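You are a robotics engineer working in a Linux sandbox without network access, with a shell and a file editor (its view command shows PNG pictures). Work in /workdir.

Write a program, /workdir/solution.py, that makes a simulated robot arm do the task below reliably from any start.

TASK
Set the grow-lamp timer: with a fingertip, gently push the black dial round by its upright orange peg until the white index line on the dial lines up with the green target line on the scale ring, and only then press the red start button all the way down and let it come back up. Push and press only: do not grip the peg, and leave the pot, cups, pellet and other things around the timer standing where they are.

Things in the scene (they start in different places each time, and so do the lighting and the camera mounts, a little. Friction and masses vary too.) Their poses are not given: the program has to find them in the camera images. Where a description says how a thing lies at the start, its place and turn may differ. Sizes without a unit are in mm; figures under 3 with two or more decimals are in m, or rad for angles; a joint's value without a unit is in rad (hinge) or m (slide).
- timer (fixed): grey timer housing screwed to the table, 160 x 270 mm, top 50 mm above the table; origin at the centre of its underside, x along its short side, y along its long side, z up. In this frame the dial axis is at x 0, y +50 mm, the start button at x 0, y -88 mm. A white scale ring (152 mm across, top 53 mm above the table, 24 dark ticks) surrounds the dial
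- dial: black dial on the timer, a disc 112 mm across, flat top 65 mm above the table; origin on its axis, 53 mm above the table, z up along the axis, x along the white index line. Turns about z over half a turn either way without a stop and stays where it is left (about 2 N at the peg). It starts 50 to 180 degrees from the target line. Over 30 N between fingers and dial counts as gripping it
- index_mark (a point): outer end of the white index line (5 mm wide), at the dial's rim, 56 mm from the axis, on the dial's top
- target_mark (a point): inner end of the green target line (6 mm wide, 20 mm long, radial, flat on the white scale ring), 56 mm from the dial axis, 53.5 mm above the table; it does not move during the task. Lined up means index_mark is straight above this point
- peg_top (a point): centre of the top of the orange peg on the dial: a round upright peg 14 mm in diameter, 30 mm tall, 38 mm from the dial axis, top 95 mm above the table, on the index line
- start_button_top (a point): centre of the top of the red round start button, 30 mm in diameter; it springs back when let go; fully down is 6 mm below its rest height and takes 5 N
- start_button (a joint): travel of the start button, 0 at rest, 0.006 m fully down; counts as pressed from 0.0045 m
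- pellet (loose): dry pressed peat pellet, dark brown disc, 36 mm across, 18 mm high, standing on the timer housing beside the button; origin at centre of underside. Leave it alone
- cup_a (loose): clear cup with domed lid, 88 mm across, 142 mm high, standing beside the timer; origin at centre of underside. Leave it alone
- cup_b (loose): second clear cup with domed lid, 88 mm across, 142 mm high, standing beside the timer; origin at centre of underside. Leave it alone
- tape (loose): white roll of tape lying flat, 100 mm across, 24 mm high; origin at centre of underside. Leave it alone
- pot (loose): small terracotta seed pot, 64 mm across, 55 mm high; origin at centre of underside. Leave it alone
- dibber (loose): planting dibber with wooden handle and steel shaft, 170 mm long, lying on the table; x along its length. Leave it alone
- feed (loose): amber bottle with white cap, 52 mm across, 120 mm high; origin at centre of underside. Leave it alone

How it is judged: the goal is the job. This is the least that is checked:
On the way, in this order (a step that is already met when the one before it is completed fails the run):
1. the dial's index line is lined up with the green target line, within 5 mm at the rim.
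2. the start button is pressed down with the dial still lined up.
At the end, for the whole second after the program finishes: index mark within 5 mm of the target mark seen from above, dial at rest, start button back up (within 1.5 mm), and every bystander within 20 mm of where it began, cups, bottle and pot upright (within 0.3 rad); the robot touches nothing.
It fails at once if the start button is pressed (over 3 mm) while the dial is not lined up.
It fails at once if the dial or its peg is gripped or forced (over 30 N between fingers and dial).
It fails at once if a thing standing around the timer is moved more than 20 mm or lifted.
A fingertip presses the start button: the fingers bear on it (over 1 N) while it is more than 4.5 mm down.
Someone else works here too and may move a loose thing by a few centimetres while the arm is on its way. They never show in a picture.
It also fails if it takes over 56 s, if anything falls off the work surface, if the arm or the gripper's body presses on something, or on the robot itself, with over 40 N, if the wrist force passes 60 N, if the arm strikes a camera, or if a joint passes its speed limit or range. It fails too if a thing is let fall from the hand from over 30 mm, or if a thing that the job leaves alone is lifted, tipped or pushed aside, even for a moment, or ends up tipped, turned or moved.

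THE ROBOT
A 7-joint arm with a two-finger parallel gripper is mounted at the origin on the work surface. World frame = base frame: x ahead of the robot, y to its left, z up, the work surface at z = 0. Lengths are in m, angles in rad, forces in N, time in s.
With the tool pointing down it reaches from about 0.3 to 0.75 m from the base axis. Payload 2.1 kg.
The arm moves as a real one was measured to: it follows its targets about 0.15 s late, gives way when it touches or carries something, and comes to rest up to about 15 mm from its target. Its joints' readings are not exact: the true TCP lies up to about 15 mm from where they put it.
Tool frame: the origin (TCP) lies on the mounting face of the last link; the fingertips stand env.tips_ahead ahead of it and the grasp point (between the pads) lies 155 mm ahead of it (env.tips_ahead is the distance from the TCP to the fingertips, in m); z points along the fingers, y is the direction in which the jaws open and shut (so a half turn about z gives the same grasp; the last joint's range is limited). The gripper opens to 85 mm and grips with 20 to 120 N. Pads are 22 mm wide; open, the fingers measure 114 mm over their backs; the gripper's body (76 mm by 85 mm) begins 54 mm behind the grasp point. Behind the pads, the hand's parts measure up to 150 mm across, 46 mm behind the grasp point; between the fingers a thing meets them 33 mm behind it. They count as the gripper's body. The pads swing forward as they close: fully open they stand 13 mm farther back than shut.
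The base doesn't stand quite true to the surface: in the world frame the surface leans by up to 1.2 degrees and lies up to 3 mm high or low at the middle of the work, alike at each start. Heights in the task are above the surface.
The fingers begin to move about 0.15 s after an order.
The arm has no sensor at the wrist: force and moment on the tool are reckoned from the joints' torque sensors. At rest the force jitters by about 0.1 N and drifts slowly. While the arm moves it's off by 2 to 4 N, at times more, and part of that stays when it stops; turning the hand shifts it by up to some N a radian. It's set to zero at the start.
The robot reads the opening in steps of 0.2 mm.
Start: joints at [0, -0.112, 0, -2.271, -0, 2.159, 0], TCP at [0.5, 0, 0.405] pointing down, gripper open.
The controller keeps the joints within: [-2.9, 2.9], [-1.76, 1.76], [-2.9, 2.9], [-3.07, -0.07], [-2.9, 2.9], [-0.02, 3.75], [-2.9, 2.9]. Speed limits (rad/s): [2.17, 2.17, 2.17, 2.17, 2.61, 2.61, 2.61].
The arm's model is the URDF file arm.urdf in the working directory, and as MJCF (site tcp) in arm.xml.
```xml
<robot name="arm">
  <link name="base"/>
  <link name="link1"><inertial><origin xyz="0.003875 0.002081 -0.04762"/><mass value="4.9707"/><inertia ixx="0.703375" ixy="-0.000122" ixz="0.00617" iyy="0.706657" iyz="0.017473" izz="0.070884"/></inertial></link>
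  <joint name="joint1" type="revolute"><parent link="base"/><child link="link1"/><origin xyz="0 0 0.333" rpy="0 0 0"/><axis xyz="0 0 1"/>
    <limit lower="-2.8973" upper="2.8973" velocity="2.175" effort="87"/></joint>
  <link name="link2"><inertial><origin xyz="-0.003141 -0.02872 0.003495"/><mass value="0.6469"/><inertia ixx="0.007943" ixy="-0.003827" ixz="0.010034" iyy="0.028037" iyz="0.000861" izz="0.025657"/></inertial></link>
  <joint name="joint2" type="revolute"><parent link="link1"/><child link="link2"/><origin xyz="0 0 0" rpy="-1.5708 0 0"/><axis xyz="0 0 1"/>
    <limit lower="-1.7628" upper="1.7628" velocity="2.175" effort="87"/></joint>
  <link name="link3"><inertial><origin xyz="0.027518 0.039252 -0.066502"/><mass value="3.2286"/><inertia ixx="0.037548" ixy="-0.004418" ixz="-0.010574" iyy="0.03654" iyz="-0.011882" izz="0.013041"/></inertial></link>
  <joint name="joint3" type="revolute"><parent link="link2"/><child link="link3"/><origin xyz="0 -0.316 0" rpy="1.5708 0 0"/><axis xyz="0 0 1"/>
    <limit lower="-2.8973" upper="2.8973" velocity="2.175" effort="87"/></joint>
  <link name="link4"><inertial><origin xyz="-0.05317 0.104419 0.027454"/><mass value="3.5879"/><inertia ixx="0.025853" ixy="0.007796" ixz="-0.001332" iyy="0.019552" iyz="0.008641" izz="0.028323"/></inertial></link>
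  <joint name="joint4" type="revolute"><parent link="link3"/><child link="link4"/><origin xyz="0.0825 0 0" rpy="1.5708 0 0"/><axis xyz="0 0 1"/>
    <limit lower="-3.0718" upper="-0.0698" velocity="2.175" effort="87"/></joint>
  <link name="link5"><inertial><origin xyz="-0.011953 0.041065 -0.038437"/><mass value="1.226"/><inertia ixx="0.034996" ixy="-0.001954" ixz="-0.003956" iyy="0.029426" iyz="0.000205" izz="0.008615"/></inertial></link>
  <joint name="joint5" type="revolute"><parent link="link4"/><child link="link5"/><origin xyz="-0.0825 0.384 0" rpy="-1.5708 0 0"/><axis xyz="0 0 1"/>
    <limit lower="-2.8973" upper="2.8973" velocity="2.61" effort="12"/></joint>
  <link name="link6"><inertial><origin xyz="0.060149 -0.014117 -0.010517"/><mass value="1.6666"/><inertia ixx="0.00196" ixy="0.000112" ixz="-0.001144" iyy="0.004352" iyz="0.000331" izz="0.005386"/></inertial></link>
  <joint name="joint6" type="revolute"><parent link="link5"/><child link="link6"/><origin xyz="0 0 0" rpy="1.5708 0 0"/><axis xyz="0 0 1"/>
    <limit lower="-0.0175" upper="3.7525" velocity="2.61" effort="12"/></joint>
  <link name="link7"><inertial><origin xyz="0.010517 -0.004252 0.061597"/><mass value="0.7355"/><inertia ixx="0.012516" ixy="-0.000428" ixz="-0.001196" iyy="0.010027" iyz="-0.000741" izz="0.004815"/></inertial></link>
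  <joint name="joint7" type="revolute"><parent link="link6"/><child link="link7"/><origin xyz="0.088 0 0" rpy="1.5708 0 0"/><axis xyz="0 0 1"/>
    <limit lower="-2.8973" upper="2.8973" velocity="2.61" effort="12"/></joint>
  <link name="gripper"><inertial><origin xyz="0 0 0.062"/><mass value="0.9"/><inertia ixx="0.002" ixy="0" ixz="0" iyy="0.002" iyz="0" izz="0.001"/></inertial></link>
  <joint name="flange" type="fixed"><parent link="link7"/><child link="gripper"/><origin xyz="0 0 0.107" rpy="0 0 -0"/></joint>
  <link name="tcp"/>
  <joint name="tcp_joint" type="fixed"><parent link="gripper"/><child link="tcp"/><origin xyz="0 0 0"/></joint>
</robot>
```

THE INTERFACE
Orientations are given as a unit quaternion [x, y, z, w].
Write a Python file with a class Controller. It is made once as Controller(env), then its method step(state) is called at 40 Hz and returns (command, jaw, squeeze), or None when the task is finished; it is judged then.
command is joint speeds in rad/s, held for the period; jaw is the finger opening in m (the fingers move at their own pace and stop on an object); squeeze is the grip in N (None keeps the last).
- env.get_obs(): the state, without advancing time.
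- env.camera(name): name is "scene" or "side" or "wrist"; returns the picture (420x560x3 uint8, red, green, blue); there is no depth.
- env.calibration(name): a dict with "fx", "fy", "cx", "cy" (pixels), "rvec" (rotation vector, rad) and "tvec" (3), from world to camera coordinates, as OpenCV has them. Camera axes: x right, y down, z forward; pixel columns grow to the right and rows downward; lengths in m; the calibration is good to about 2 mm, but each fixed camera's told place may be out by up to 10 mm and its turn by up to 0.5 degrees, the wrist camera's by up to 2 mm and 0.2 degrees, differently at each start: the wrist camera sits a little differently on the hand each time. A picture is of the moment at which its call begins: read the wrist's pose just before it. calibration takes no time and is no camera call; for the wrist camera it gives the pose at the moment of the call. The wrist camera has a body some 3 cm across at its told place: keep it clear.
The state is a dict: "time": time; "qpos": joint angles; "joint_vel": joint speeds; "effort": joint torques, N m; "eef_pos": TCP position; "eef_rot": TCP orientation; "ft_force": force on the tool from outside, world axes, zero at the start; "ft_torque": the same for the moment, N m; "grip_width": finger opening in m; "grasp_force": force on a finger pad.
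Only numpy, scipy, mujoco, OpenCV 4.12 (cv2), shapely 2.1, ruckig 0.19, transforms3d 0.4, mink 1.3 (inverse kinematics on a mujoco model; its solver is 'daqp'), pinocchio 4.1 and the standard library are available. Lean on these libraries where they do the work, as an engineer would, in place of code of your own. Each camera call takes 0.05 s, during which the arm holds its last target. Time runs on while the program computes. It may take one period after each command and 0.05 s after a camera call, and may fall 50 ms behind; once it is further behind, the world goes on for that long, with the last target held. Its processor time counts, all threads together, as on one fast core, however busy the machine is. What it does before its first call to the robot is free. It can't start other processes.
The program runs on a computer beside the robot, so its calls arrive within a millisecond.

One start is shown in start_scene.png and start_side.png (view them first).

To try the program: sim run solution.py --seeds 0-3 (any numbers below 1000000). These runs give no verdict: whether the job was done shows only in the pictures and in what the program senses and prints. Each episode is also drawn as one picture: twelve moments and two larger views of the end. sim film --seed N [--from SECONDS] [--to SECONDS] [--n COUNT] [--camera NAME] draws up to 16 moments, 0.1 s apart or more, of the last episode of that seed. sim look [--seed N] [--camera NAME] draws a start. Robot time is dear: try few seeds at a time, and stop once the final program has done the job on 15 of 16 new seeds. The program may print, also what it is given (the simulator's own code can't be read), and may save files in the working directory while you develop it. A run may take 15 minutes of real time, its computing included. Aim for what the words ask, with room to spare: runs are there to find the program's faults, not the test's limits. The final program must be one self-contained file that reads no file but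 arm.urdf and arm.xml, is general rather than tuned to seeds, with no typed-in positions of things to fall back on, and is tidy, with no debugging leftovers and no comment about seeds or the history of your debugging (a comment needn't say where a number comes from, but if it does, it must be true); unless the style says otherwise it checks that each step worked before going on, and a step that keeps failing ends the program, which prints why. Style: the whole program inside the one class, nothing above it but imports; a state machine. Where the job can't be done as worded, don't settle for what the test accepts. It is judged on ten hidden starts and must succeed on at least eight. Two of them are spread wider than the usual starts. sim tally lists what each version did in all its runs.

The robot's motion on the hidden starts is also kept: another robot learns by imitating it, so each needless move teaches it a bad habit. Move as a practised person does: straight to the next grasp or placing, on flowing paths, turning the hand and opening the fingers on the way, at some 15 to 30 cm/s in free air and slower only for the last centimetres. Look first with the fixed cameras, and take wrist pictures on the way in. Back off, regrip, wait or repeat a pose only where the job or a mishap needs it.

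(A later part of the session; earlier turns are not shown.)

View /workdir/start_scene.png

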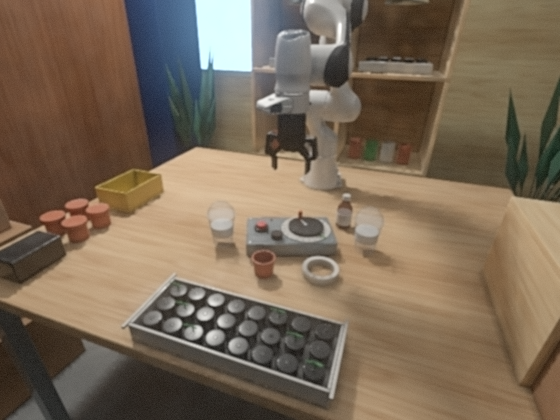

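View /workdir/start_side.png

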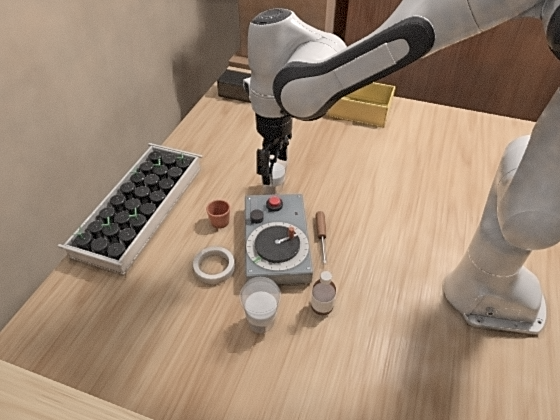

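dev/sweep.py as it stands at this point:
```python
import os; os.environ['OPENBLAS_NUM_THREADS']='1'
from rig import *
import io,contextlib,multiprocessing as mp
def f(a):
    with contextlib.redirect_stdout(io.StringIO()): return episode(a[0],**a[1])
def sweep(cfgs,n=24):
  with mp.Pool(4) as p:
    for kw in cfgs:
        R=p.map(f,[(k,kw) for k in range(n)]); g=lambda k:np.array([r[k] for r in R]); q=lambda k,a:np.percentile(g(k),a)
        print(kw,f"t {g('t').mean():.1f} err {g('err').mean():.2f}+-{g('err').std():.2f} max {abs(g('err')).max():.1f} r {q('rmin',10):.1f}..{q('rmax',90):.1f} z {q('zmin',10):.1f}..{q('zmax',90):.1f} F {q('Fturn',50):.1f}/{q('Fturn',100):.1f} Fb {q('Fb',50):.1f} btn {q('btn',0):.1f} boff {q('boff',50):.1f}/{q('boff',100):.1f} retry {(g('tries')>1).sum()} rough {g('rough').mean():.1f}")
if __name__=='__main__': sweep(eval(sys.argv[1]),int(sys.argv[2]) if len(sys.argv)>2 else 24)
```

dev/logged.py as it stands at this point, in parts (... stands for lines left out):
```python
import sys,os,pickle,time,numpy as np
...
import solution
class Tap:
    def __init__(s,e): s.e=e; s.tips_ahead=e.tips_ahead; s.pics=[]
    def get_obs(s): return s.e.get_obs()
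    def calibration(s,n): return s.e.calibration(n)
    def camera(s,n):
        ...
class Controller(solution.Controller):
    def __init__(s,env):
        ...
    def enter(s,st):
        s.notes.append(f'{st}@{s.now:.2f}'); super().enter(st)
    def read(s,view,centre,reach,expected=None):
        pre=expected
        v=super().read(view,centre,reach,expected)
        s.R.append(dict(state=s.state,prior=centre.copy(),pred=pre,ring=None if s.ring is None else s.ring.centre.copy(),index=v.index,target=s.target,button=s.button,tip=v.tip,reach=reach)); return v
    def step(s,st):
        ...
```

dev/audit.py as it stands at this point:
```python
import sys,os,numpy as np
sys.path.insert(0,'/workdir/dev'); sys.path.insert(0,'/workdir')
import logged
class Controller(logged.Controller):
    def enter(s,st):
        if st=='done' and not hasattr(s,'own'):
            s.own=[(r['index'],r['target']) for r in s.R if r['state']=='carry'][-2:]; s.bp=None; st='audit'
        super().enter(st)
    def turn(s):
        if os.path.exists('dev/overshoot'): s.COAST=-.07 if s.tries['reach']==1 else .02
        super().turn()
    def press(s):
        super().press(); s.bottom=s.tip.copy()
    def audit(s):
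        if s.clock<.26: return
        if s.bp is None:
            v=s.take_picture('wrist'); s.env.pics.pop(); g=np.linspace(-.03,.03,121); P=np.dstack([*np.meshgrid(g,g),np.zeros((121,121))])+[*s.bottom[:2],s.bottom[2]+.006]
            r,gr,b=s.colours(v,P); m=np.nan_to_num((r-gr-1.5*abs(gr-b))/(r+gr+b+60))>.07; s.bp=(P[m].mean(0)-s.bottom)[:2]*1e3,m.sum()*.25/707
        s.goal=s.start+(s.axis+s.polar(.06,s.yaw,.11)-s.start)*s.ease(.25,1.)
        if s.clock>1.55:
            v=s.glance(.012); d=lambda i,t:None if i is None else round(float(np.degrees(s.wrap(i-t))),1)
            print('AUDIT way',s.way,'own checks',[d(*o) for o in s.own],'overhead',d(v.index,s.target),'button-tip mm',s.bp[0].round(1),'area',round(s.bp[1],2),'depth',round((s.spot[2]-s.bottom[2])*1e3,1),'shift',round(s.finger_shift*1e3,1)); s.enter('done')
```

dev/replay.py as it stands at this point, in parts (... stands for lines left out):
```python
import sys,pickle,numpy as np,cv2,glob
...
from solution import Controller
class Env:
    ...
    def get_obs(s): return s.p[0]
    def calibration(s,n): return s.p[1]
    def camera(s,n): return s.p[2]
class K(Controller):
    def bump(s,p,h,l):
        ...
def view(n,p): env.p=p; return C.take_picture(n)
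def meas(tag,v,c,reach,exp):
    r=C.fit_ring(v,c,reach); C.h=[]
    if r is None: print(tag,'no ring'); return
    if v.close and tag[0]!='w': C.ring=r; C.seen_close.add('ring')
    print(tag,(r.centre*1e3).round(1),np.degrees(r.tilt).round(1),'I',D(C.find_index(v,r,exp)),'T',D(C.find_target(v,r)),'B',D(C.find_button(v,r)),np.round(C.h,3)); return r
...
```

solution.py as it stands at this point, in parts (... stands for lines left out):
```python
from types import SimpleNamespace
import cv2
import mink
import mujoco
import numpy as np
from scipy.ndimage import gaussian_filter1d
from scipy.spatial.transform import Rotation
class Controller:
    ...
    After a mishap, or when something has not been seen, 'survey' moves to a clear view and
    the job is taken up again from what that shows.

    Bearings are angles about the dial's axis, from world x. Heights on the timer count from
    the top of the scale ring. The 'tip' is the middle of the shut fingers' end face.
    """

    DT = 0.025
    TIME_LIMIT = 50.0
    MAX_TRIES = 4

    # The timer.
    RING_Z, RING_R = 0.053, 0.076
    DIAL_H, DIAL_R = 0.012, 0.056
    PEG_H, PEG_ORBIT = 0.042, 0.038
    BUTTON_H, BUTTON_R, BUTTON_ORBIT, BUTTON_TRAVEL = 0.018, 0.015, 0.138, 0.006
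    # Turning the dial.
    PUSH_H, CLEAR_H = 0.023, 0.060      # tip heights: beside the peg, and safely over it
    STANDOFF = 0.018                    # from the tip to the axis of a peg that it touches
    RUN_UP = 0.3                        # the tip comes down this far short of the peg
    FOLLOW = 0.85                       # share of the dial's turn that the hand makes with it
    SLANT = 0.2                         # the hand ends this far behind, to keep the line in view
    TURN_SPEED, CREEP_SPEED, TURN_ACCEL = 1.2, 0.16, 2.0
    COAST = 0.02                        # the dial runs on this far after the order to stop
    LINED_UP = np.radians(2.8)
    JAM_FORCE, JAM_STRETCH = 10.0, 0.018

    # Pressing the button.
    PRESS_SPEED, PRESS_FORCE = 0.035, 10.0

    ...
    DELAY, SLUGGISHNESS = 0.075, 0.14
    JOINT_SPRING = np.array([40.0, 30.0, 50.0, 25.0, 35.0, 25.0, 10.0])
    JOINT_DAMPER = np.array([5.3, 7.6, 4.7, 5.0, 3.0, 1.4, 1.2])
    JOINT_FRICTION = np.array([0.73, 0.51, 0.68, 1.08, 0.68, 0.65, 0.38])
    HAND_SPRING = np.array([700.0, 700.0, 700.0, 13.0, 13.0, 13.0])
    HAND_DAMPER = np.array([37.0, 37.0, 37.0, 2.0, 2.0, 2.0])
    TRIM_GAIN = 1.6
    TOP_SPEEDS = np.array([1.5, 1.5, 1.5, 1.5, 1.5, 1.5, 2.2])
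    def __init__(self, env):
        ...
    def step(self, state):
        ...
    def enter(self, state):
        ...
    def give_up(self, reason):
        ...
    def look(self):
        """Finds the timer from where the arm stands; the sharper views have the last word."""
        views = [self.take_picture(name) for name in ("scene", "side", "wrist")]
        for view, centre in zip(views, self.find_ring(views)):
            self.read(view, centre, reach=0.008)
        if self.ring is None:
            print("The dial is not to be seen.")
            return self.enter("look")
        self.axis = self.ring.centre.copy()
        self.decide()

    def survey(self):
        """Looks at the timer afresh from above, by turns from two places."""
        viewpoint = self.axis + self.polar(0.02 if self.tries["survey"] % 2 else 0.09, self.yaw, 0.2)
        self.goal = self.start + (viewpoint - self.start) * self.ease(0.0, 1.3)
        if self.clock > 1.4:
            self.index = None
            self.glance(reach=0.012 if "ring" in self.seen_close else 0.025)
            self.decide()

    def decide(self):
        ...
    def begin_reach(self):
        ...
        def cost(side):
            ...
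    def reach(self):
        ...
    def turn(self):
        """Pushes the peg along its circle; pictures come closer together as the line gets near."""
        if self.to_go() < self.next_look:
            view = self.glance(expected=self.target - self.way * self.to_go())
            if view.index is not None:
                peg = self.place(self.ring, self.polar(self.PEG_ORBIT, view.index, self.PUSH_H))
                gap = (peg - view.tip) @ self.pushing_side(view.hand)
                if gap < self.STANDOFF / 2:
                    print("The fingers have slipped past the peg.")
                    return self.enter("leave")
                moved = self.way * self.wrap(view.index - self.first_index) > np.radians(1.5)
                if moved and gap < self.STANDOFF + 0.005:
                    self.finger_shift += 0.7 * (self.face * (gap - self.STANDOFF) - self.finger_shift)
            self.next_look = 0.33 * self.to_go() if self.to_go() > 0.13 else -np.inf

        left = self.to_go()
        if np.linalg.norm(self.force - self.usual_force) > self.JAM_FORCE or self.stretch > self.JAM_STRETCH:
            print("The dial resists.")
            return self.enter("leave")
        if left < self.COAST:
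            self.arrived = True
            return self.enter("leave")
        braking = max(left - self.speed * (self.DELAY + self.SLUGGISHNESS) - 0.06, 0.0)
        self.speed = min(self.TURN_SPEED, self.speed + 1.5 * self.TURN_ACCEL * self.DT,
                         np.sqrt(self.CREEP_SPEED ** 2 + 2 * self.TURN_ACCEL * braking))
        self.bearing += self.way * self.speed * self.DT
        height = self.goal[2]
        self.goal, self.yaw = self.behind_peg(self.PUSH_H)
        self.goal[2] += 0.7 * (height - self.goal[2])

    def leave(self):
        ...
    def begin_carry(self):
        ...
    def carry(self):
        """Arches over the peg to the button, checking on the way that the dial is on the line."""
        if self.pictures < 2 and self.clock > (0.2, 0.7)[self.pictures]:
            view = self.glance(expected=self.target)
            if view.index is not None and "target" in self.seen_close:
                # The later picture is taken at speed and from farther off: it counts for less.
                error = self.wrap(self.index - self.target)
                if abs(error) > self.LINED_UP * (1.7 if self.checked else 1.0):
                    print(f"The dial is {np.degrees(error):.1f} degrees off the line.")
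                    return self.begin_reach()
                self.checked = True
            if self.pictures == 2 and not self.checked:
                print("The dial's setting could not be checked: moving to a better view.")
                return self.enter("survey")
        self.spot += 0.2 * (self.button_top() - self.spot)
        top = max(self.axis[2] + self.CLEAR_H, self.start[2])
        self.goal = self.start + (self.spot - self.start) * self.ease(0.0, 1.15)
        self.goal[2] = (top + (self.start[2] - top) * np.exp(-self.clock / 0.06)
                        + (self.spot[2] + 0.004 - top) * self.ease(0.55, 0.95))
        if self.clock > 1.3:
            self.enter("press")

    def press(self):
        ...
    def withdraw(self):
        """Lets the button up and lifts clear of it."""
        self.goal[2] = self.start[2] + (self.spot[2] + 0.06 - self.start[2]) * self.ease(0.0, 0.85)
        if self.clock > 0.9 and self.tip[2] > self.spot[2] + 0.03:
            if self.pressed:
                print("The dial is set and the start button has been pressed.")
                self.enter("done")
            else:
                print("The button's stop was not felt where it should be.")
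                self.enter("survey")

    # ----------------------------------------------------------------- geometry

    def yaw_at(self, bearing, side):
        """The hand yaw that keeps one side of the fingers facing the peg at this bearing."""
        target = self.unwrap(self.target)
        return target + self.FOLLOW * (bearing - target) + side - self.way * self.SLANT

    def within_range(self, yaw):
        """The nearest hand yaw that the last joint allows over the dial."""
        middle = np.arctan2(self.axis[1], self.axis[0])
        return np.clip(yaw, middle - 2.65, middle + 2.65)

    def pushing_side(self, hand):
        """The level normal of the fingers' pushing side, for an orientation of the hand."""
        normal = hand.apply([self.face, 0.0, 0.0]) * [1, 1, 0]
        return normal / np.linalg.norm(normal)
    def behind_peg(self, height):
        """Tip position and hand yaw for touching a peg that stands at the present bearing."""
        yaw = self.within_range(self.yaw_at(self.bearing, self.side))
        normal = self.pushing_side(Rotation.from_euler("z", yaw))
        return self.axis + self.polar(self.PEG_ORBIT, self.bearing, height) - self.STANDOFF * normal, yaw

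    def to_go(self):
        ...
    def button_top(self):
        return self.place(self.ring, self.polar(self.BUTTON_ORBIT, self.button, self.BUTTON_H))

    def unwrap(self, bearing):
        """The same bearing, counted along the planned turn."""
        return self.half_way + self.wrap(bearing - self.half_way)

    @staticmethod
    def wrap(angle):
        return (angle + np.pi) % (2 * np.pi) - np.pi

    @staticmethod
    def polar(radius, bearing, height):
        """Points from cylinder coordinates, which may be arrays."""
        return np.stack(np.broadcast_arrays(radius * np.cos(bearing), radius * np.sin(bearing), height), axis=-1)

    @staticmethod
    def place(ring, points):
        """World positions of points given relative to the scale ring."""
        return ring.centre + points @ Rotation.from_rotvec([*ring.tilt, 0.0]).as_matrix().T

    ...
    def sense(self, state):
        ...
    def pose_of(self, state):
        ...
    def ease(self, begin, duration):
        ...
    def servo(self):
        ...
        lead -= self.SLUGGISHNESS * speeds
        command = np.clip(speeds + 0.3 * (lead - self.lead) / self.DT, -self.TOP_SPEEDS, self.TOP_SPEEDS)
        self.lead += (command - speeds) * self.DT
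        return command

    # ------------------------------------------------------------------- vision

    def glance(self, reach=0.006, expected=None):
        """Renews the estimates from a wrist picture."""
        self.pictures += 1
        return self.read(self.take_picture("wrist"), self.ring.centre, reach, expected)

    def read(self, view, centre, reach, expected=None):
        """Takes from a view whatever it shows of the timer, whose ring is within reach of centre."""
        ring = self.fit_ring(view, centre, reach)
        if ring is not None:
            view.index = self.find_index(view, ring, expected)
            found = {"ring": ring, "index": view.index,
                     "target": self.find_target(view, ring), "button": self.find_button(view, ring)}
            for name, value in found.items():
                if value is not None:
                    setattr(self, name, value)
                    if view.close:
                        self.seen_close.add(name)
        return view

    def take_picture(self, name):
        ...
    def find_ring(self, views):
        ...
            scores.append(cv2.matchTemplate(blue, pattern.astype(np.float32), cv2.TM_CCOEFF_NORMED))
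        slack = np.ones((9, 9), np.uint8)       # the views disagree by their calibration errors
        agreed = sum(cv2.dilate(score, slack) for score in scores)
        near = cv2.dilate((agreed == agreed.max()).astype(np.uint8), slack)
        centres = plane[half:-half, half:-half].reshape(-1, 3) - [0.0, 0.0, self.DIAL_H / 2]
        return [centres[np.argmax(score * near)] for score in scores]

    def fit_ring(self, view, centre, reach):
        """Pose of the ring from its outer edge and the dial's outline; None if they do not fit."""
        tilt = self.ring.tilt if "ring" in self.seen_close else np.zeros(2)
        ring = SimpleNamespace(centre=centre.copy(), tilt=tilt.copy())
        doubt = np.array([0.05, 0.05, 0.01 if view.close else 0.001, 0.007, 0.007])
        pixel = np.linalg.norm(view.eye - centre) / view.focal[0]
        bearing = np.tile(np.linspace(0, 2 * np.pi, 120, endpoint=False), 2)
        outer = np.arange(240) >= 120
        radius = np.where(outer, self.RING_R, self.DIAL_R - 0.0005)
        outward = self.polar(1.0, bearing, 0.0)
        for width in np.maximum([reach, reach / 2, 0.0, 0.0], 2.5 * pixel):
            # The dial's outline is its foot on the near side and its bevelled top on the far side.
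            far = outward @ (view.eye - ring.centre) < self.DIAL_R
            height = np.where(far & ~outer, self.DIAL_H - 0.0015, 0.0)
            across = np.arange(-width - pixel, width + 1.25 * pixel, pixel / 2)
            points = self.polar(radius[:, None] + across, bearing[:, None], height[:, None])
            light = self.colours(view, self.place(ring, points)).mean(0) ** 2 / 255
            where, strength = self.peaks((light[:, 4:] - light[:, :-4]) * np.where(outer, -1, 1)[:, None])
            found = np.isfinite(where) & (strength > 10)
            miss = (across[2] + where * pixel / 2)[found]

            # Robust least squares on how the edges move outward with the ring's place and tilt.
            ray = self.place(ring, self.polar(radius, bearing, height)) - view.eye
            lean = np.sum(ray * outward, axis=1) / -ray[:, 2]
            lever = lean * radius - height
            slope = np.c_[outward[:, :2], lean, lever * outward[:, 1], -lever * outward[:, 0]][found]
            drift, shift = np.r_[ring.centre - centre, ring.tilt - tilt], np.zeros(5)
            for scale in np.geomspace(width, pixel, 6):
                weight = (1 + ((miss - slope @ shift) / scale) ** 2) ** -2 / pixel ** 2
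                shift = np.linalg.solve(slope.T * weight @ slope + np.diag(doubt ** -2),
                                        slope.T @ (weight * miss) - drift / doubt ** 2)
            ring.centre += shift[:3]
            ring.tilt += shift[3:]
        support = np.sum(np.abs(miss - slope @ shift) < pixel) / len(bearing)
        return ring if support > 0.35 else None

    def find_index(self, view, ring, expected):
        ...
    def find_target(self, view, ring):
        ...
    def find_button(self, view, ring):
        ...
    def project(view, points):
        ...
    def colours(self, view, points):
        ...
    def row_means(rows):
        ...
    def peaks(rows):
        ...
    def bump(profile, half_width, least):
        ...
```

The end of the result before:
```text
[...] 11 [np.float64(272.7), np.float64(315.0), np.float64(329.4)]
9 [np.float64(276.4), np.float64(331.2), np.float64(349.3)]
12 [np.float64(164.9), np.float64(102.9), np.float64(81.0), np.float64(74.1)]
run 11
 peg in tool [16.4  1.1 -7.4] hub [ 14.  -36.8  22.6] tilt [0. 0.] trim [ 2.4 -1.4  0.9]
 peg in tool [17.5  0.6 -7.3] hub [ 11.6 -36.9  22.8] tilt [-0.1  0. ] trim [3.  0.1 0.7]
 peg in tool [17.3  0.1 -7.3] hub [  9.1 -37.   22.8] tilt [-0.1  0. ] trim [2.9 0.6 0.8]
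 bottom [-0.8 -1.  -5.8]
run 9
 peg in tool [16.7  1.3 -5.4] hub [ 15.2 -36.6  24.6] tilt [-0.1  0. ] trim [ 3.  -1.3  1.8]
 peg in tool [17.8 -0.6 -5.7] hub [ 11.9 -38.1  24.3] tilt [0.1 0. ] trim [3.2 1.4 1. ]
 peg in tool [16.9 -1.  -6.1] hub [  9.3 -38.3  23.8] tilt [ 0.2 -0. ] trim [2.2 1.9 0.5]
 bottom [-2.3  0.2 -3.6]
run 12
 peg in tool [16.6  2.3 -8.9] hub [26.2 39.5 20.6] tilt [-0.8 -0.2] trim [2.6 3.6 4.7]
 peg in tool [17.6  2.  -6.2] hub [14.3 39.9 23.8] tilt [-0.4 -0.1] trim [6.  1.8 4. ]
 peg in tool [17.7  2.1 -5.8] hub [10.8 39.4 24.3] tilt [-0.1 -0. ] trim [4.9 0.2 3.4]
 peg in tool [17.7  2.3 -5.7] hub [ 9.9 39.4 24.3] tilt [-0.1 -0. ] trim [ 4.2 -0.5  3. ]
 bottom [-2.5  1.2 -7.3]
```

```bash
cd /workdir && python - <<'E'
s=open('solution.py').read()
def rep(a,b):
    global s
    assert s.count(a)==1,a
    s=s.replace(a,b)
rep("COAST = 0.02 ","COAST = 0.01 ")
rep("self.next_look = 0.33 * self.to_go() if self.to_go() > 0.13 else -np.inf","self.next_look = max(0.3 * self.to_go(), 0.04) if self.to_go() > 0.065 else -np.inf")
rep("""        return self.axis + self.polar(self.PEG_ORBIT, self.bearing, height) - self.STANDOFF * normal, yaw
""","""        # The camera sits off centre: turning one way, the fingers keep farther out to show the line.
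        orbit = self.PEG_ORBIT + (0.003 if self.way * self.face > 0 else 0.0)
        return self.axis + self.polar(orbit, self.bearing, height) - self.STANDOFF * normal, yaw
""")
rep("(0.2, 0.7)[self.pictures]","(0.2, 0.8)[self.pictures]")
open('solution.py','w').write(s)
E
sed -i 's/else .02$/else .01/' dev/audit.py; python dev/sweep.py "[{}]" 48; sim run dev/audit.py --seeds 49-51; sim run dev/audit.py --seeds 58
```

```text
{} t 8.1 err 0.54+-0.51 max 1.5 r 38.9..49.4 z 19.5..26.8 F 3.7/8.6 Fb 14.1 btn 6.0 boff 2.6/4.7 retry 0 rough 16.1
seed 49: ran (10.07 s)
  peaks (forces smoothed over 0.04 s; joint_speed as a share of its limit): {'wrist_N': 14.12, 'joint_speed': 0.63}
  printed:
    The dial is set and the start button has been pressed.
    AUDIT way 1.0 own checks [-0.4, None] overhead -1.5 button-tip mm [-1.9  0.2] area 1.04 depth 5.4 shift -1.0
    log 16 look@0.00 reach@0.00 turn@1.27 leave@3.65 carry@4.05 press@5.47 withdraw@6.15 audit@7.05 done@8.68
    start -130.8 target  -26.0 final error   -1.5
seed 50: ran (12.62 s)
  peaks (forces smoothed over 0.04 s; joint_speed as a share of its limit): {'wrist_N': 14.28, 'joint_speed': 0.73}
  printed:
    The dial is set and the start button has been pressed.
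    AUDIT way -1.0 own checks [-0.9, 2.3] overhead 0.3 button-tip mm [-4.2 -2.9] area 1.12 depth 6.3 shift -0.6
    log 17 look@0.00 reach@0.00 turn@2.38 leave@6.15 carry@6.55 press@7.97 withdraw@8.70 audit@9.60 done@11.22
    start -112.8 target   69.7 final error    0.3
seed 51: ran (11.7 s)
  peaks (forces smoothed over 0.04 s; joint_speed as a share of its limit): {'wrist_N': 16.9, 'joint_speed': 0.55}
  printed:
    The dial is set and the start button has been pressed.
    AUDIT way 1.0 own checks [0.3, None] overhead 0.1 button-tip mm [-1.8 -0.3] area 1.13 depth 3.5 shift -1.4
    log 15 look@0.00 reach@0.00 turn@1.43 leave@5.33 carry@5.72 press@7.15 withdraw@7.78 audit@8.68 done@10.30
    start -154.9 target   -2.5 final error    0.1
seed 49 drawn, picture: /workdir/pics/film_21_49.png
seed 50 drawn, picture: /workdir/pics/film_21_50.png
seed 51 drawn, picture: /workdir/pics/film_21_51.png
3 run
seed 58: ran (11.3 s)
  peaks (forces smoothed over 0.04 s; joint_speed as a share of its limit): {'wrist_N': 16.63, 'joint_speed': 0.64}
  printed:
    The dial is set and the start button has been pressed.
    AUDIT way 1.0 own checks [0.2, None] overhead -0.3 button-tip mm [-3.1  2.7] area 1.16 depth 4.8 shift -1.8
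    log 18 look@0.00 reach@0.00 turn@1.82 leave@4.90 carry@5.30 press@6.72 withdraw@7.38 audit@8.28 done@9.90
    start -147.8 target  -31.4 final error   -0.3
seed 58 drawn, picture: /workdir/pics/film_22_58.png
1 run
```

```bash
cd /workdir && python - <<'E'
s=open('solution.py').read()
def rep(a,b):
    global s
    assert s.count(a)==1,a
    s=s.replace(a,b)
rep("self.read(view, centre, reach=0.008)","self.read(view, centre)")
rep("""            self.glance(reach=0.012 if "ring" in self.seen_close else 0.025)
""","""            view = self.take_picture("wrist")
            self.read(view, self.find_ring([view])[0])
""")
rep("def glance(self, reach=0.006, expected=None)","def glance(self, expected=None)")
rep("self.ring.centre, reach, expected)","self.ring.centre, expected)")
rep("def read(self, view, centre, reach, expected=None)","def read(self, view, centre, expected=None)")
rep("whose ring is within reach of centre.","whose ring lies about at centre.")
rep("self.fit_ring(view, centre, reach)","self.fit_ring(view, centre)")
rep("def fit_ring(self, view, centre, reach)","def fit_ring(self, view, centre)")
rep("[reach, reach / 2, 0.0, 0.0]","[0.008, 0.004, 0.0, 0.0]")
rep("        self.DUMMY" if False else "    DT = 0.025\n","    DT = 0.025\n")
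open('solution.py','w').write(s)
s=open('dev/logged.py').read().replace("centre,reach,expected","centre,expected").replace(",reach=reach",",reach=0"); open('dev/logged.py','w').write(s)
s=open('dev/audit.py').read().replace("s.glance(.012)","s.glance()"); open('dev/audit.py','w').write(s)
s=open('dev/replay.py').read().replace("fit_ring(v,c,reach)","fit_ring(v,c)"); open('dev/replay.py','w').write(s)
E
cat > dev/blind.py <<'E'
import sys,numpy as np
sys.path.insert(0,'/workdir/dev'); sys.path.insert(0,'/workdir')
import logged
class Controller(logged.Controller):
    def take_picture(s,n):
        v=super().take_picture(n)
        if n=='wrist' and s.state=='look': v.image[np.isfinite(v.image)]=150
        return v
E
python dev/replay.py $(seq 0 18) | grep -E "no ring|run" | paste -sd' '; sim run dev/blind.py --seeds 55; sed -n 60,250p solution.py; awk 'length>120' solution.py
```

```text
run 0 run 1 end no ring run 2 run 3 end no ring run 4 run 5 run 6 end no ring run 7 end no ring run 8 run 9 run 10 run 11 run 12 run 13 run 14 run 15 6.58 carry  no ring run 16 run 17 run 18 6.15 carry  no ring
seed 55: ran (10.57 s)
  peaks (forces smoothed over 0.04 s; joint_speed as a share of its limit): {'wrist_N': 14.9, 'joint_speed': 0.76}
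  printed:
    The ring or one of the lines has not been seen: moving to a better view.
    The dial is set and the start button has been pressed.
    log 19 look@0.00 survey@0.00 reach@1.57 turn@3.05 leave@5.78 carry@6.17 press@7.60 withdraw@8.32 done@9.22
    start    -   target   56.7 final error   -1.0
seed 55 drawn, picture: /workdir/pics/film_23_55.png
1 run
        self.hand_task = mink.FrameTask("tcp", "site", position_cost=1.0, orientation_cost=0.5)
        self.elbow_task = mink.PostureTask(model, cost=[0, 0, 0.1, 0, 0, 0, 0])
        self.limits = [mink.ConfigurationLimit(model, min_distance_from_limits=0.08),
                       mink.VelocityLimit(model, {model.joint(k).name: self.TOP_SPEEDS[k] for k in range(7)})]

        self.env, self.tips_ahead = env, env.tips_ahead
        state = env.get_obs()
        self.arm.update(state["qpos"])
        self.elbow_task.set_target(state["qpos"])
        self.usual_force = np.zeros(3)                  # follows the reading's drift
        self.sense(state)
        self.goal = self.tip.copy()                     # where the tip is led
        self.yaw = self.hand.as_euler("xyz")[2]         # where the hand is turned
        self.trail = [(self.now, *self.goal)]           # past goals, with their times
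        self.trim = np.zeros(3)                         # integral of the tip's error
        self.stretch = 0.0                              # how far the tip is held off its target
        self.sliding = np.zeros(7)                      # each joint's last direction, -1 to 1
        self.lead = np.zeros(7)                         # how far the joint targets run ahead

        self.ring = None                                # the scale ring's centre and tilt
        self.axis = None                                # that centre, smoothed between pictures
        self.index = self.target = self.button = None   # bearings
        self.seen_close = set()                         # what the wrist camera has shown
        self.finger_shift = 0.0                         # fingers' offset along tool x, as pictures imply
        self.tries = dict.fromkeys(("look", "survey", "reach", "carry"), 0)
        self.enter("look")

    def step(self, state):
        self.sense(state)
        self.clock += self.DT
        if self.ring is not None:
            self.axis += 0.15 * (self.ring.centre - self.axis)
        if self.now > self.TIME_LIMIT:
            self.give_up(f"out of time in state '{self.state}'")
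        elif self.state == "turn" and state["grip_width"] > 0.004:
            self.give_up("the fingers have not shut")
        else:
            getattr(self, self.state)()
        return None if self.state == "done" else (self.servo(), 0.0, 20.0)

    def enter(self, state):
        """Starts a state from the present goal; a state that is needed too often ends the run."""
        self.state, self.clock, self.pictures = state, 0.0, 0
        self.start, self.start_yaw, self.start_force = self.goal.copy(), self.yaw, self.usual_force.copy()
        if state in self.tries:
            self.tries[state] += 1
            if self.tries[state] > self.MAX_TRIES:
                self.give_up(f"state '{state}' was tried {self.MAX_TRIES} times without success")

    def give_up(self, reason):
        print(f"Stopped: {reason}.")
        self.state = "done"

    # ------------------------------------------------------------------- states

    def look(self):
        """Finds the timer from where the arm stands; the sharper views have the last word."""
        views = [self.take_picture(name) for name in ("scene", "side", "wrist")]
        for view, centre in zip(views, self.find_ring(views)):
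            self.read(view, centre)
        if self.ring is None:
            print("The dial is not to be seen.")
            return self.enter("look")
        self.axis = self.ring.centre.copy()
        self.decide()

    def survey(self):
        """Looks at the timer afresh from above, by turns from two places."""
        viewpoint = self.axis + self.polar(0.02 if self.tries["survey"] % 2 else 0.09, self.yaw, 0.2)
        self.goal = self.start + (viewpoint - self.start) * self.ease(0.0, 1.3)
        if self.clock > 1.4:
            self.index = None
            view = self.take_picture("wrist")
            self.read(view, self.find_ring([view])[0])
            self.decide()

    def decide(self):
        """Goes on to whatever the latest estimates call for."""
        if self.index is None or self.target is None or "ring" not in self.seen_close:
            print("The ring or one of the lines has not been seen: moving to a better view.")
            self.enter("survey")
        elif abs(self.wrap(self.target - self.index)) < self.LINED_UP:
            self.begin_carry()
        else:
            self.begin_reach()

    def begin_reach(self):
        """Picks the short way round, and which flat side of the fingers is to push."""
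        error = self.wrap(self.target - self.index)
        self.way, self.half_way = np.sign(error), self.index + error / 2
        self.bearing, self.speed = self.index - self.way * self.RUN_UP, 0.0
        self.first_index, self.arrived = self.index, False

        def cost(side):
            """The turn of the hand to get there, and above all what the last joint cannot make."""
            yaws = self.yaw_at(np.array([self.bearing, self.index + error]), side)
            return abs(yaws[0] - self.yaw) + 20 * np.abs(yaws - self.within_range(yaws)).max()

        self.side = min(np.pi / 2 + np.pi * np.arange(-4, 4), key=cost)
        self.face = self.way * np.sin(self.side)        # 1 for the tool's +x side, -1 for the other
        spot, yaw = self.behind_peg(self.CLEAR_H)
        self.duration = max(0.6, np.linalg.norm(spot - self.goal) / 0.15, abs(yaw - self.yaw) / 1.35)
        self.enter("reach")

    def reach(self):
        """Sweeps in over a spot behind the peg and sinks beside it, looking on the way."""
        if self.pictures < 2 and self.clock > (0.55, 0.9)[self.pictures] * self.duration:
            self.glance()
        self.bearing += 0.15 * (self.unwrap(self.index) - self.way * self.RUN_UP - self.bearing)
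        spot, yaw = self.behind_peg(self.CLEAR_H)
        sink = self.ease(0.68 * self.duration, 0.32 * self.duration + 0.4)
        self.goal = self.start + (spot - self.start) * self.ease(0.0, self.duration)
        self.goal[2] -= (self.CLEAR_H - self.PUSH_H) * sink
        part = min(self.clock / self.duration, 1.0)
        self.yaw = self.start_yaw + (yaw - self.start_yaw) * part ** 2 * (3 - 2 * part)
        if sink > 0 and self.force[2] - self.usual_force[2] > self.JAM_FORCE:
            print("The fingers came down on something.")
            self.enter("leave")
        elif sink > 0.85 and part == 1.0:
            self.next_look = 0.5 * self.to_go()
            self.enter("turn")

    def turn(self):
        """Pushes the peg along its circle; pictures come closer together as the line gets near."""
        if self.to_go() < self.next_look:
            view = self.glance(expected=self.target - self.way * self.to_go())
            if view.index is not None:
                peg = self.place(self.ring, self.polar(self.PEG_ORBIT, view.index, self.PUSH_H))
                gap = (peg - view.tip) @ self.pushing_side(view.hand)
                if gap < self.STANDOFF / 2:
                    print("The fingers have slipped past the peg.")
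                    return self.enter("leave")
                moved = self.way * self.wrap(view.index - self.first_index) > np.radians(1.5)
                if moved and gap < self.STANDOFF + 0.005:
                    self.finger_shift += 0.7 * (self.face * (gap - self.STANDOFF) - self.finger_shift)
            self.next_look = max(0.3 * self.to_go(), 0.04) if self.to_go() > 0.065 else -np.inf

        left = self.to_go()
        if np.linalg.norm(self.force - self.usual_force) > self.JAM_FORCE or self.stretch > self.JAM_STRETCH:
            print("The dial resists.")
            return self.enter("leave")
        if left < self.COAST:
            self.arrived = True
            return self.enter("leave")
        braking = max(left - self.speed * (self.DELAY + self.SLUGGISHNESS) - 0.06, 0.0)
        self.speed = min(self.TURN_SPEED, self.speed + 1.5 * self.TURN_ACCEL * self.DT,
                         np.sqrt(self.CREEP_SPEED ** 2 + 2 * self.TURN_ACCEL * braking))
        self.bearing += self.way * self.speed * self.DT
        height = self.goal[2]
        self.goal, self.yaw = self.behind_peg(self.PUSH_H)
        self.goal[2] += 0.7 * (height - self.goal[2])

    def leave(self):
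        """Draws back from the peg, and a little outward off the line, while rising over it."""
        back = self.polar(0.005, self.bearing, 0.0) - 0.011 * self.pushing_side(self.hand)
        self.goal = self.start + back * (1 - (1 - min(self.clock / 0.3, 1.0)) ** 2)
        self.goal[2] = self.start[2] + (self.axis[2] + self.CLEAR_H - self.start[2]) * self.ease(0.05, 0.55)
        if self.arrived and self.clock > 0.4:
            self.begin_carry()
        elif self.clock > 0.6:
            self.enter("survey")

    def begin_carry(self):
        """Sets off for the button, provided that the wrist camera has shown where it is."""
        if "button" not in self.seen_close:
            print("The button has not been seen: moving to a better view.")
            return self.enter("survey")
        self.spot, self.checked = self.button_top(), False
        self.enter("carry")

    def carry(self):
        """Arches over the peg to the button, checking on the way that the dial is on the line."""
        if self.pictures < 2 and self.clock > (0.2, 0.8)[self.pictures]:
            view = self.glance(expected=self.target)
            if view.index is not None and "target" in self.seen_close:
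                # The later picture is taken at speed and from farther off: it counts for less.
                error = self.wrap(self.index - self.target)
                if abs(error) > self.LINED_UP * (1.7 if self.checked else 1.0):
                    print(f"The dial is {np.degrees(error):.1f} degrees off the line.")
                    return self.begin_reach()
                self.checked = True
            if self.pictures == 2 and not self.checked:
                print("The dial's setting could not be checked: moving to a better view.")
                return self.enter("survey")
        self.spot += 0.2 * (self.button_top() - self.spot)
        top = max(self.axis[2] + self.CLEAR_H, self.start[2])
        self.goal = self.start + (self.spot - self.start) * self.ease(0.0, 1.15)
        self.goal[2] = (top + (self.start[2] - top) * np.exp(-self.clock / 0.06)
                        + (self.spot[2] + 0.004 - top) * self.ease(0.55, 0.95))
        if self.clock > 1.3:
            self.enter("press")
```

```bash
cd /workdir && python - <<'E'
import pickle,numpy as np
from scipy.spatial.transform import Rotation as Ro
for n in range(6,20):
    L,R,p=pickle.load(open(f'dev/runs/{n}.pkl','rb')); u=np.zeros(3); H=[]
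    for l in L: f=np.array(l['st']['ft_force']); u+=.07*(f-u); H.append(f-u)
    H=np.array(H); S=np.array([l['state'] for l in L]); t=np.array([l['st']['time'] for l in L]); G=np.array([l['goal'] for l in L]); tip=np.array([l['tip'] for l in L]); tr=np.array([l['trim'] for l in L]); ax=np.array([l['axis'] for l in L])
    due=np.array([np.interp(t-.2,t+.025,g) for g in G.T]).T; T=S=='turn'
    w=np.array([l['st']['grip_width'] for l in L]); lat=[]
    for r,q in zip(R,p):
        if r['state']=='turn' and r['index'] is not None: lat.append(Ro.from_quat(q[1]['eef_rot']).inv().apply(r['ring']+[.038*np.cos(r['index']),.038*np.sin(r['index']),.03]-r['tip'])[1]*1e3)
    k=[i for i,r in enumerate(R) if r['state']=='carry'][-1]; peg=R[k]['ring']+[.038*np.cos(R[k]['target']),.038*np.sin(R[k]['target']),.042]
    i0=np.where(S=='leave')[0][-1]; d=np.linalg.norm((tip-peg)[:,:2],axis=1); near=(np.arange(len(t))>i0+4)&(d<.019)&(S=='carry')
    print(n,f"jolt {np.linalg.norm(H[T],axis=1).max():.1f} reachFz {H[S=='reach',2].max():.1f} stretch {np.linalg.norm(due+tr-tip,axis=1)[T].max()*1e3:.0f} shut@{t[np.argmax(w<.003)]:.2f} over dial {((tip-ax)[T,2].min()-.012)*1e3:.1f} over peg {((tip-peg)[near,2].min()*1e3 if near.any() else 99):.0f} q7 {max(abs(l['st']['qpos'][6]) for l in L):.2f} maxdt {np.diff(t)[1:].max():.3f} lateral",np.round(lat,1))
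E
```

```text
6 jolt 3.1 reachFz 1.4 stretch 6 shut@0.88 over dial 8.6 over peg 99 q7 2.75 maxdt 0.075 lateral [-2.2 -2.5 -1.8]
7 jolt 3.5 reachFz 1.5 stretch 9 shut@0.88 over dial 7.1 over peg -10 q7 2.71 maxdt 0.075 lateral [-0.5  1.   0.6  0.6]
8 jolt 3.7 reachFz 1.4 stretch 5 shut@0.88 over dial 9.0 over peg 99 q7 1.36 maxdt 0.075 lateral [ 1.9  0.2 -0.4]
9 jolt 2.3 reachFz 2.3 stretch 6 shut@0.88 over dial 8.7 over peg 99 q7 1.76 maxdt 0.075 lateral [ 1.3 -0.6 -1. ]
10 jolt 3.1 reachFz 1.6 stretch 6 shut@0.88 over dial 8.3 over peg 19 q7 2.11 maxdt 0.075 lateral [2.  3.1 3.7 4. ]
11 jolt 3.1 reachFz 1.9 stretch 6 shut@0.88 over dial 8.5 over peg 99 q7 1.05 maxdt 0.075 lateral [1.1 0.6 0.1]
12 jolt 6.7 reachFz 0.9 stretch 10 shut@0.88 over dial 7.4 over peg 23 q7 2.63 maxdt 0.075 lateral [2.3 2.  2.1 2.3]
13 jolt 3.6 reachFz 1.7 stretch 10 shut@0.88 over dial 7.5 over peg 99 q7 2.57 maxdt 0.075 lateral [1.7 1.8 1.9 2.2]
14 jolt 2.5 reachFz 1.7 stretch 7 shut@0.88 over dial 7.5 over peg 19 q7 1.59 maxdt 0.075 lateral [ 2.   0.8  0.5 -2.5 -0.9]
15 jolt 2.4 reachFz 2.3 stretch 6 shut@0.88 over dial 8.7 over peg 99 q7 1.78 maxdt 0.075 lateral [-1.5 -3.6 -4.  -3.6 -3.5]
16 jolt 3.0 reachFz 1.9 stretch 6 shut@0.88 over dial 8.4 over peg 99 q7 1.05 maxdt 0.075 lateral [-1.9 -2.6 -3.1]
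17 jolt 6.7 reachFz 0.9 stretch 10 shut@0.88 over dial 7.4 over peg 24 q7 2.63 maxdt 0.075 lateral [2.3 1.9 2.2 2.3]
18 jolt 3.1 reachFz 1.4 stretch 7 shut@0.88 over dial 7.7 over peg 99 q7 1.49 maxdt 0.075 lateral [-2.  -2.8 -3.3 -3.3]
19 jolt 3.3 reachFz 1.4 stretch 7 shut@0.88 over dial 7.7 over peg 21 q7 1.16 maxdt 0.075 lateral [-2.1  0.7  1.3  1.5]
```

```bash
cd /workdir && python - <<'E'
import pickle,numpy as np
from scipy.spatial.transform import Rotation as Ro
for n in (7,13,15,18,10):
    L,R,p=pickle.load(open(f'dev/runs/{n}.pkl','rb')); r=[r for r in R if r['state']=='turn'][-1]; peg=r['ring']+[.038*np.cos(r['target']),.038*np.sin(r['target']),.042]
    i0=[i for i,l in enumerate(L) if l['state']=='leave'][0]; print(n,'peg in tool x,y / tip above peg top')
    print('  '.join('%.0f,%.0f/%.0f'%(*(Ro.from_quat(l['st']['eef_rot']).inv().apply(peg-l['tip'])[:2]*1e3),(l['tip']-peg)[2]*1e3) for l in L[i0:i0+42:3]))
E
```

```text
7 peg in tool x,y / tip above peg top
17,0/-18  17,0/-18  17,0/-18  17,-0/-19  19,-1/-20  22,-3/-21  23,-5/-18  22,-6/-11  21,-6/-2  22,-6/15  24,-6/20  28,-7/22  34,-8/21  42,-12/20
13 peg in tool x,y / tip above peg top
18,2/-18  17,2/-18  17,2/-17  18,2/-18  19,2/-18  22,2/-17  23,4/-14  24,5/-7  24,5/2  25,5/17  25,4/22  25,0/23  23,-8/23  19,-22/23
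15 peg in tool x,y / tip above peg top
17,-4/-19  17,-4/-19  16,-3/-19  16,-3/-19  17,-4/-20  19,-4/-19  22,-6/-16  24,-8/-11  26,-10/-2  26,-10/13  27,-9/18  29,-6/20  34,-0/19  43,6/18
18 peg in tool x,y / tip above peg top
17,-3/-17  16,-3/-18  16,-3/-18  16,-3/-18  18,-3/-19  20,-4/-19  21,-6/-17  22,-9/-11  23,-10/-2  24,-10/14  25,-9/20  28,-8/22  35,-6/21  45,-5/19
10 peg in tool x,y / tip above peg top
20,4/-19  19,4/-19  19,4/-19  19,4/-19  19,4/-19  21,4/-17  24,5/-14  27,6/-9  29,7/-0  29,6/14  28,5/19  23,2/21  14,-3/20  2,-9/19
```

```bash
cd /workdir && python - <<'E'
s=open('solution.py').read()
def rep(a,b):
    global s
    assert s.count(a)==1,a
    s=s.replace(a,b)
rep('''    def within_range(self, yaw):
        """The nearest hand yaw that the last joint allows over the dial."""
        middle = np.arctan2(self.axis[1], self.axis[0])
''','''    @staticmethod
    def within_range(yaw, point):
        """The nearest hand yaw that the last joint allows over this point."""
        middle = np.arctan2(point[1], point[0])
''')
rep("self.within_range(yaws)","self.within_range(yaws, self.axis)")
rep("self.within_range(self.yaw_at(self.bearing, self.side))","self.within_range(self.yaw_at(self.bearing, self.side), self.axis)")
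rep('''        self.goal = self.start + (self.spot - self.start) * self.ease(0.0, 1.15)
''','''        part = self.ease(0.0, 1.15)
        self.yaw = self.start_yaw + (self.within_range(self.start_yaw, self.spot) - self.start_yaw) * part
        self.goal = self.start + (self.spot - self.start) * part
''')
rep("self.spot, self.checked = self.button_top(), False","self.spot, self.setting = self.button_top(), None")
rep("(1.7 if self.checked else 1.0)","(1.0 if self.setting is None else 1.7)")
rep('''                self.checked = True
''','''                if self.setting is None:
                    self.setting = np.degrees(error)
''')
rep("and not self.checked:","and self.setting is None:")
rep('print("The dial is set and the start button has been pressed.")','print(f"Done: the dial is {self.setting:.1f} degrees from the line and the button was pressed.")')
open('solution.py','w').write(s)
E
awk 'length>120' solution.py; python dev/sweep.py "[{}]" 24; sim run solution.py --seeds 1000-1003; sim run solution.py --seeds 1004-1007
cat > dev/ends.py <<'E'
import sys,glob,cv2,numpy as np
ims=[]
for s in sys.argv[1:]:
    f=sorted(glob.glob(f'pics/film_*_{s}.png'))[-1]; im=cv2.imread(f)[675:]
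    a=cv2.resize(im[:,:600],(400,300),interpolation=cv2.INTER_AREA); b=cv2.resize(im[130:370,720:1040],(560,420),interpolation=cv2.INTER_CUBIC)
    a=np.vstack([a,np.zeros((120,400,3),np.uint8)]); cv2.putText(a,s,(10,360),0,1,(255,255,255),2); ims.append(np.hstack([a,b]))
cv2.imwrite('dev/o.png',np.vstack([np.hstack(ims[i:i+2]) for i in range(0,len(ims),2)]))
E
python dev/ends.py $(seq 1000 1007)
```

View /workdir/dev/o.png

```text
{} t 8.1 err 0.66+-0.47 max 1.5 r 39.0..48.7 z 19.7..26.1 F 3.7/5.6 Fb 14.6 btn 6.0 boff 2.2/4.0 retry 0 rough 16.4
seed 1000: ran (9.65 s)
  peaks (forces smoothed over 0.04 s; joint_speed as a share of its limit): {'wrist_N': 18.33, 'joint_speed': 0.4}
  printed:
    Done: the dial is -0.2 degrees from the line and the button was pressed.
seed 1001: ran (9.9 s)
  peaks (forces smoothed over 0.04 s; joint_speed as a share of its limit): {'wrist_N': 13.91, 'joint_speed': 0.76}
  printed:
    Done: the dial is 0.4 degrees from the line and the button was pressed.
seed 1002: ran (10.3 s)
  peaks (forces smoothed over 0.04 s; joint_speed as a share of its limit): {'wrist_N': 15.11, 'joint_speed': 0.73}
  printed:
    Done: the dial is 0.9 degrees from the line and the button was pressed.
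seed 1003: ran (9.15 s)
  peaks (forces smoothed over 0.04 s; joint_speed as a share of its limit): {'wrist_N': 15.46, 'joint_speed': 0.41}
  printed:
    Done: the dial is 0.2 degrees from the line and the button was pressed.
seed 1000 drawn, picture: /workdir/pics/film_27_1000.png
seed 1001 drawn, picture: /workdir/pics/film_27_1001.png
seed 1002 drawn, picture: /workdir/pics/film_27_1002.png
seed 1003 drawn, picture: /workdir/pics/film_27_1003.png
4 run
seed 1004: ran (9.57 s)
  peaks (forces smoothed over 0.04 s; joint_speed as a share of its limit): {'wrist_N': 13.83, 'joint_speed': 0.64}
  printed:
    Done: the dial is -0.8 degrees from the line and the button was pressed.
seed 1005: ran (11.2 s)
  peaks (forces smoothed over 0.04 s; joint_speed as a share of its limit): {'wrist_N': 15.03, 'joint_speed': 0.65}
  printed:
    Done: the dial is 1.4 degrees from the line and the button was pressed.
seed 1006: ran (9.05 s)
  peaks (forces smoothed over 0.04 s; joint_speed as a share of its limit): {'wrist_N': 17.74, 'joint_speed': 0.41}
  printed:
    Done: the dial is -0.3 degrees from the line and the button was pressed.
seed 1007: ran (10.32 s)
  peaks (forces smoothed over 0.04 s; joint_speed as a share of its limit): {'wrist_N': 17.53, 'joint_speed': 0.58}
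  printed:
    Done: the dial is -0.1 degrees from the line and the button was pressed.
seed 1004 drawn, picture: /workdir/pics/film_31_1004.png
seed 1005 drawn, picture: /workdir/pics/film_31_1005.png
seed 1006 drawn, picture: /workdir/pics/film_31_1006.png
seed 1007 drawn, picture: /workdir/pics/film_31_1007.png
4 run
```

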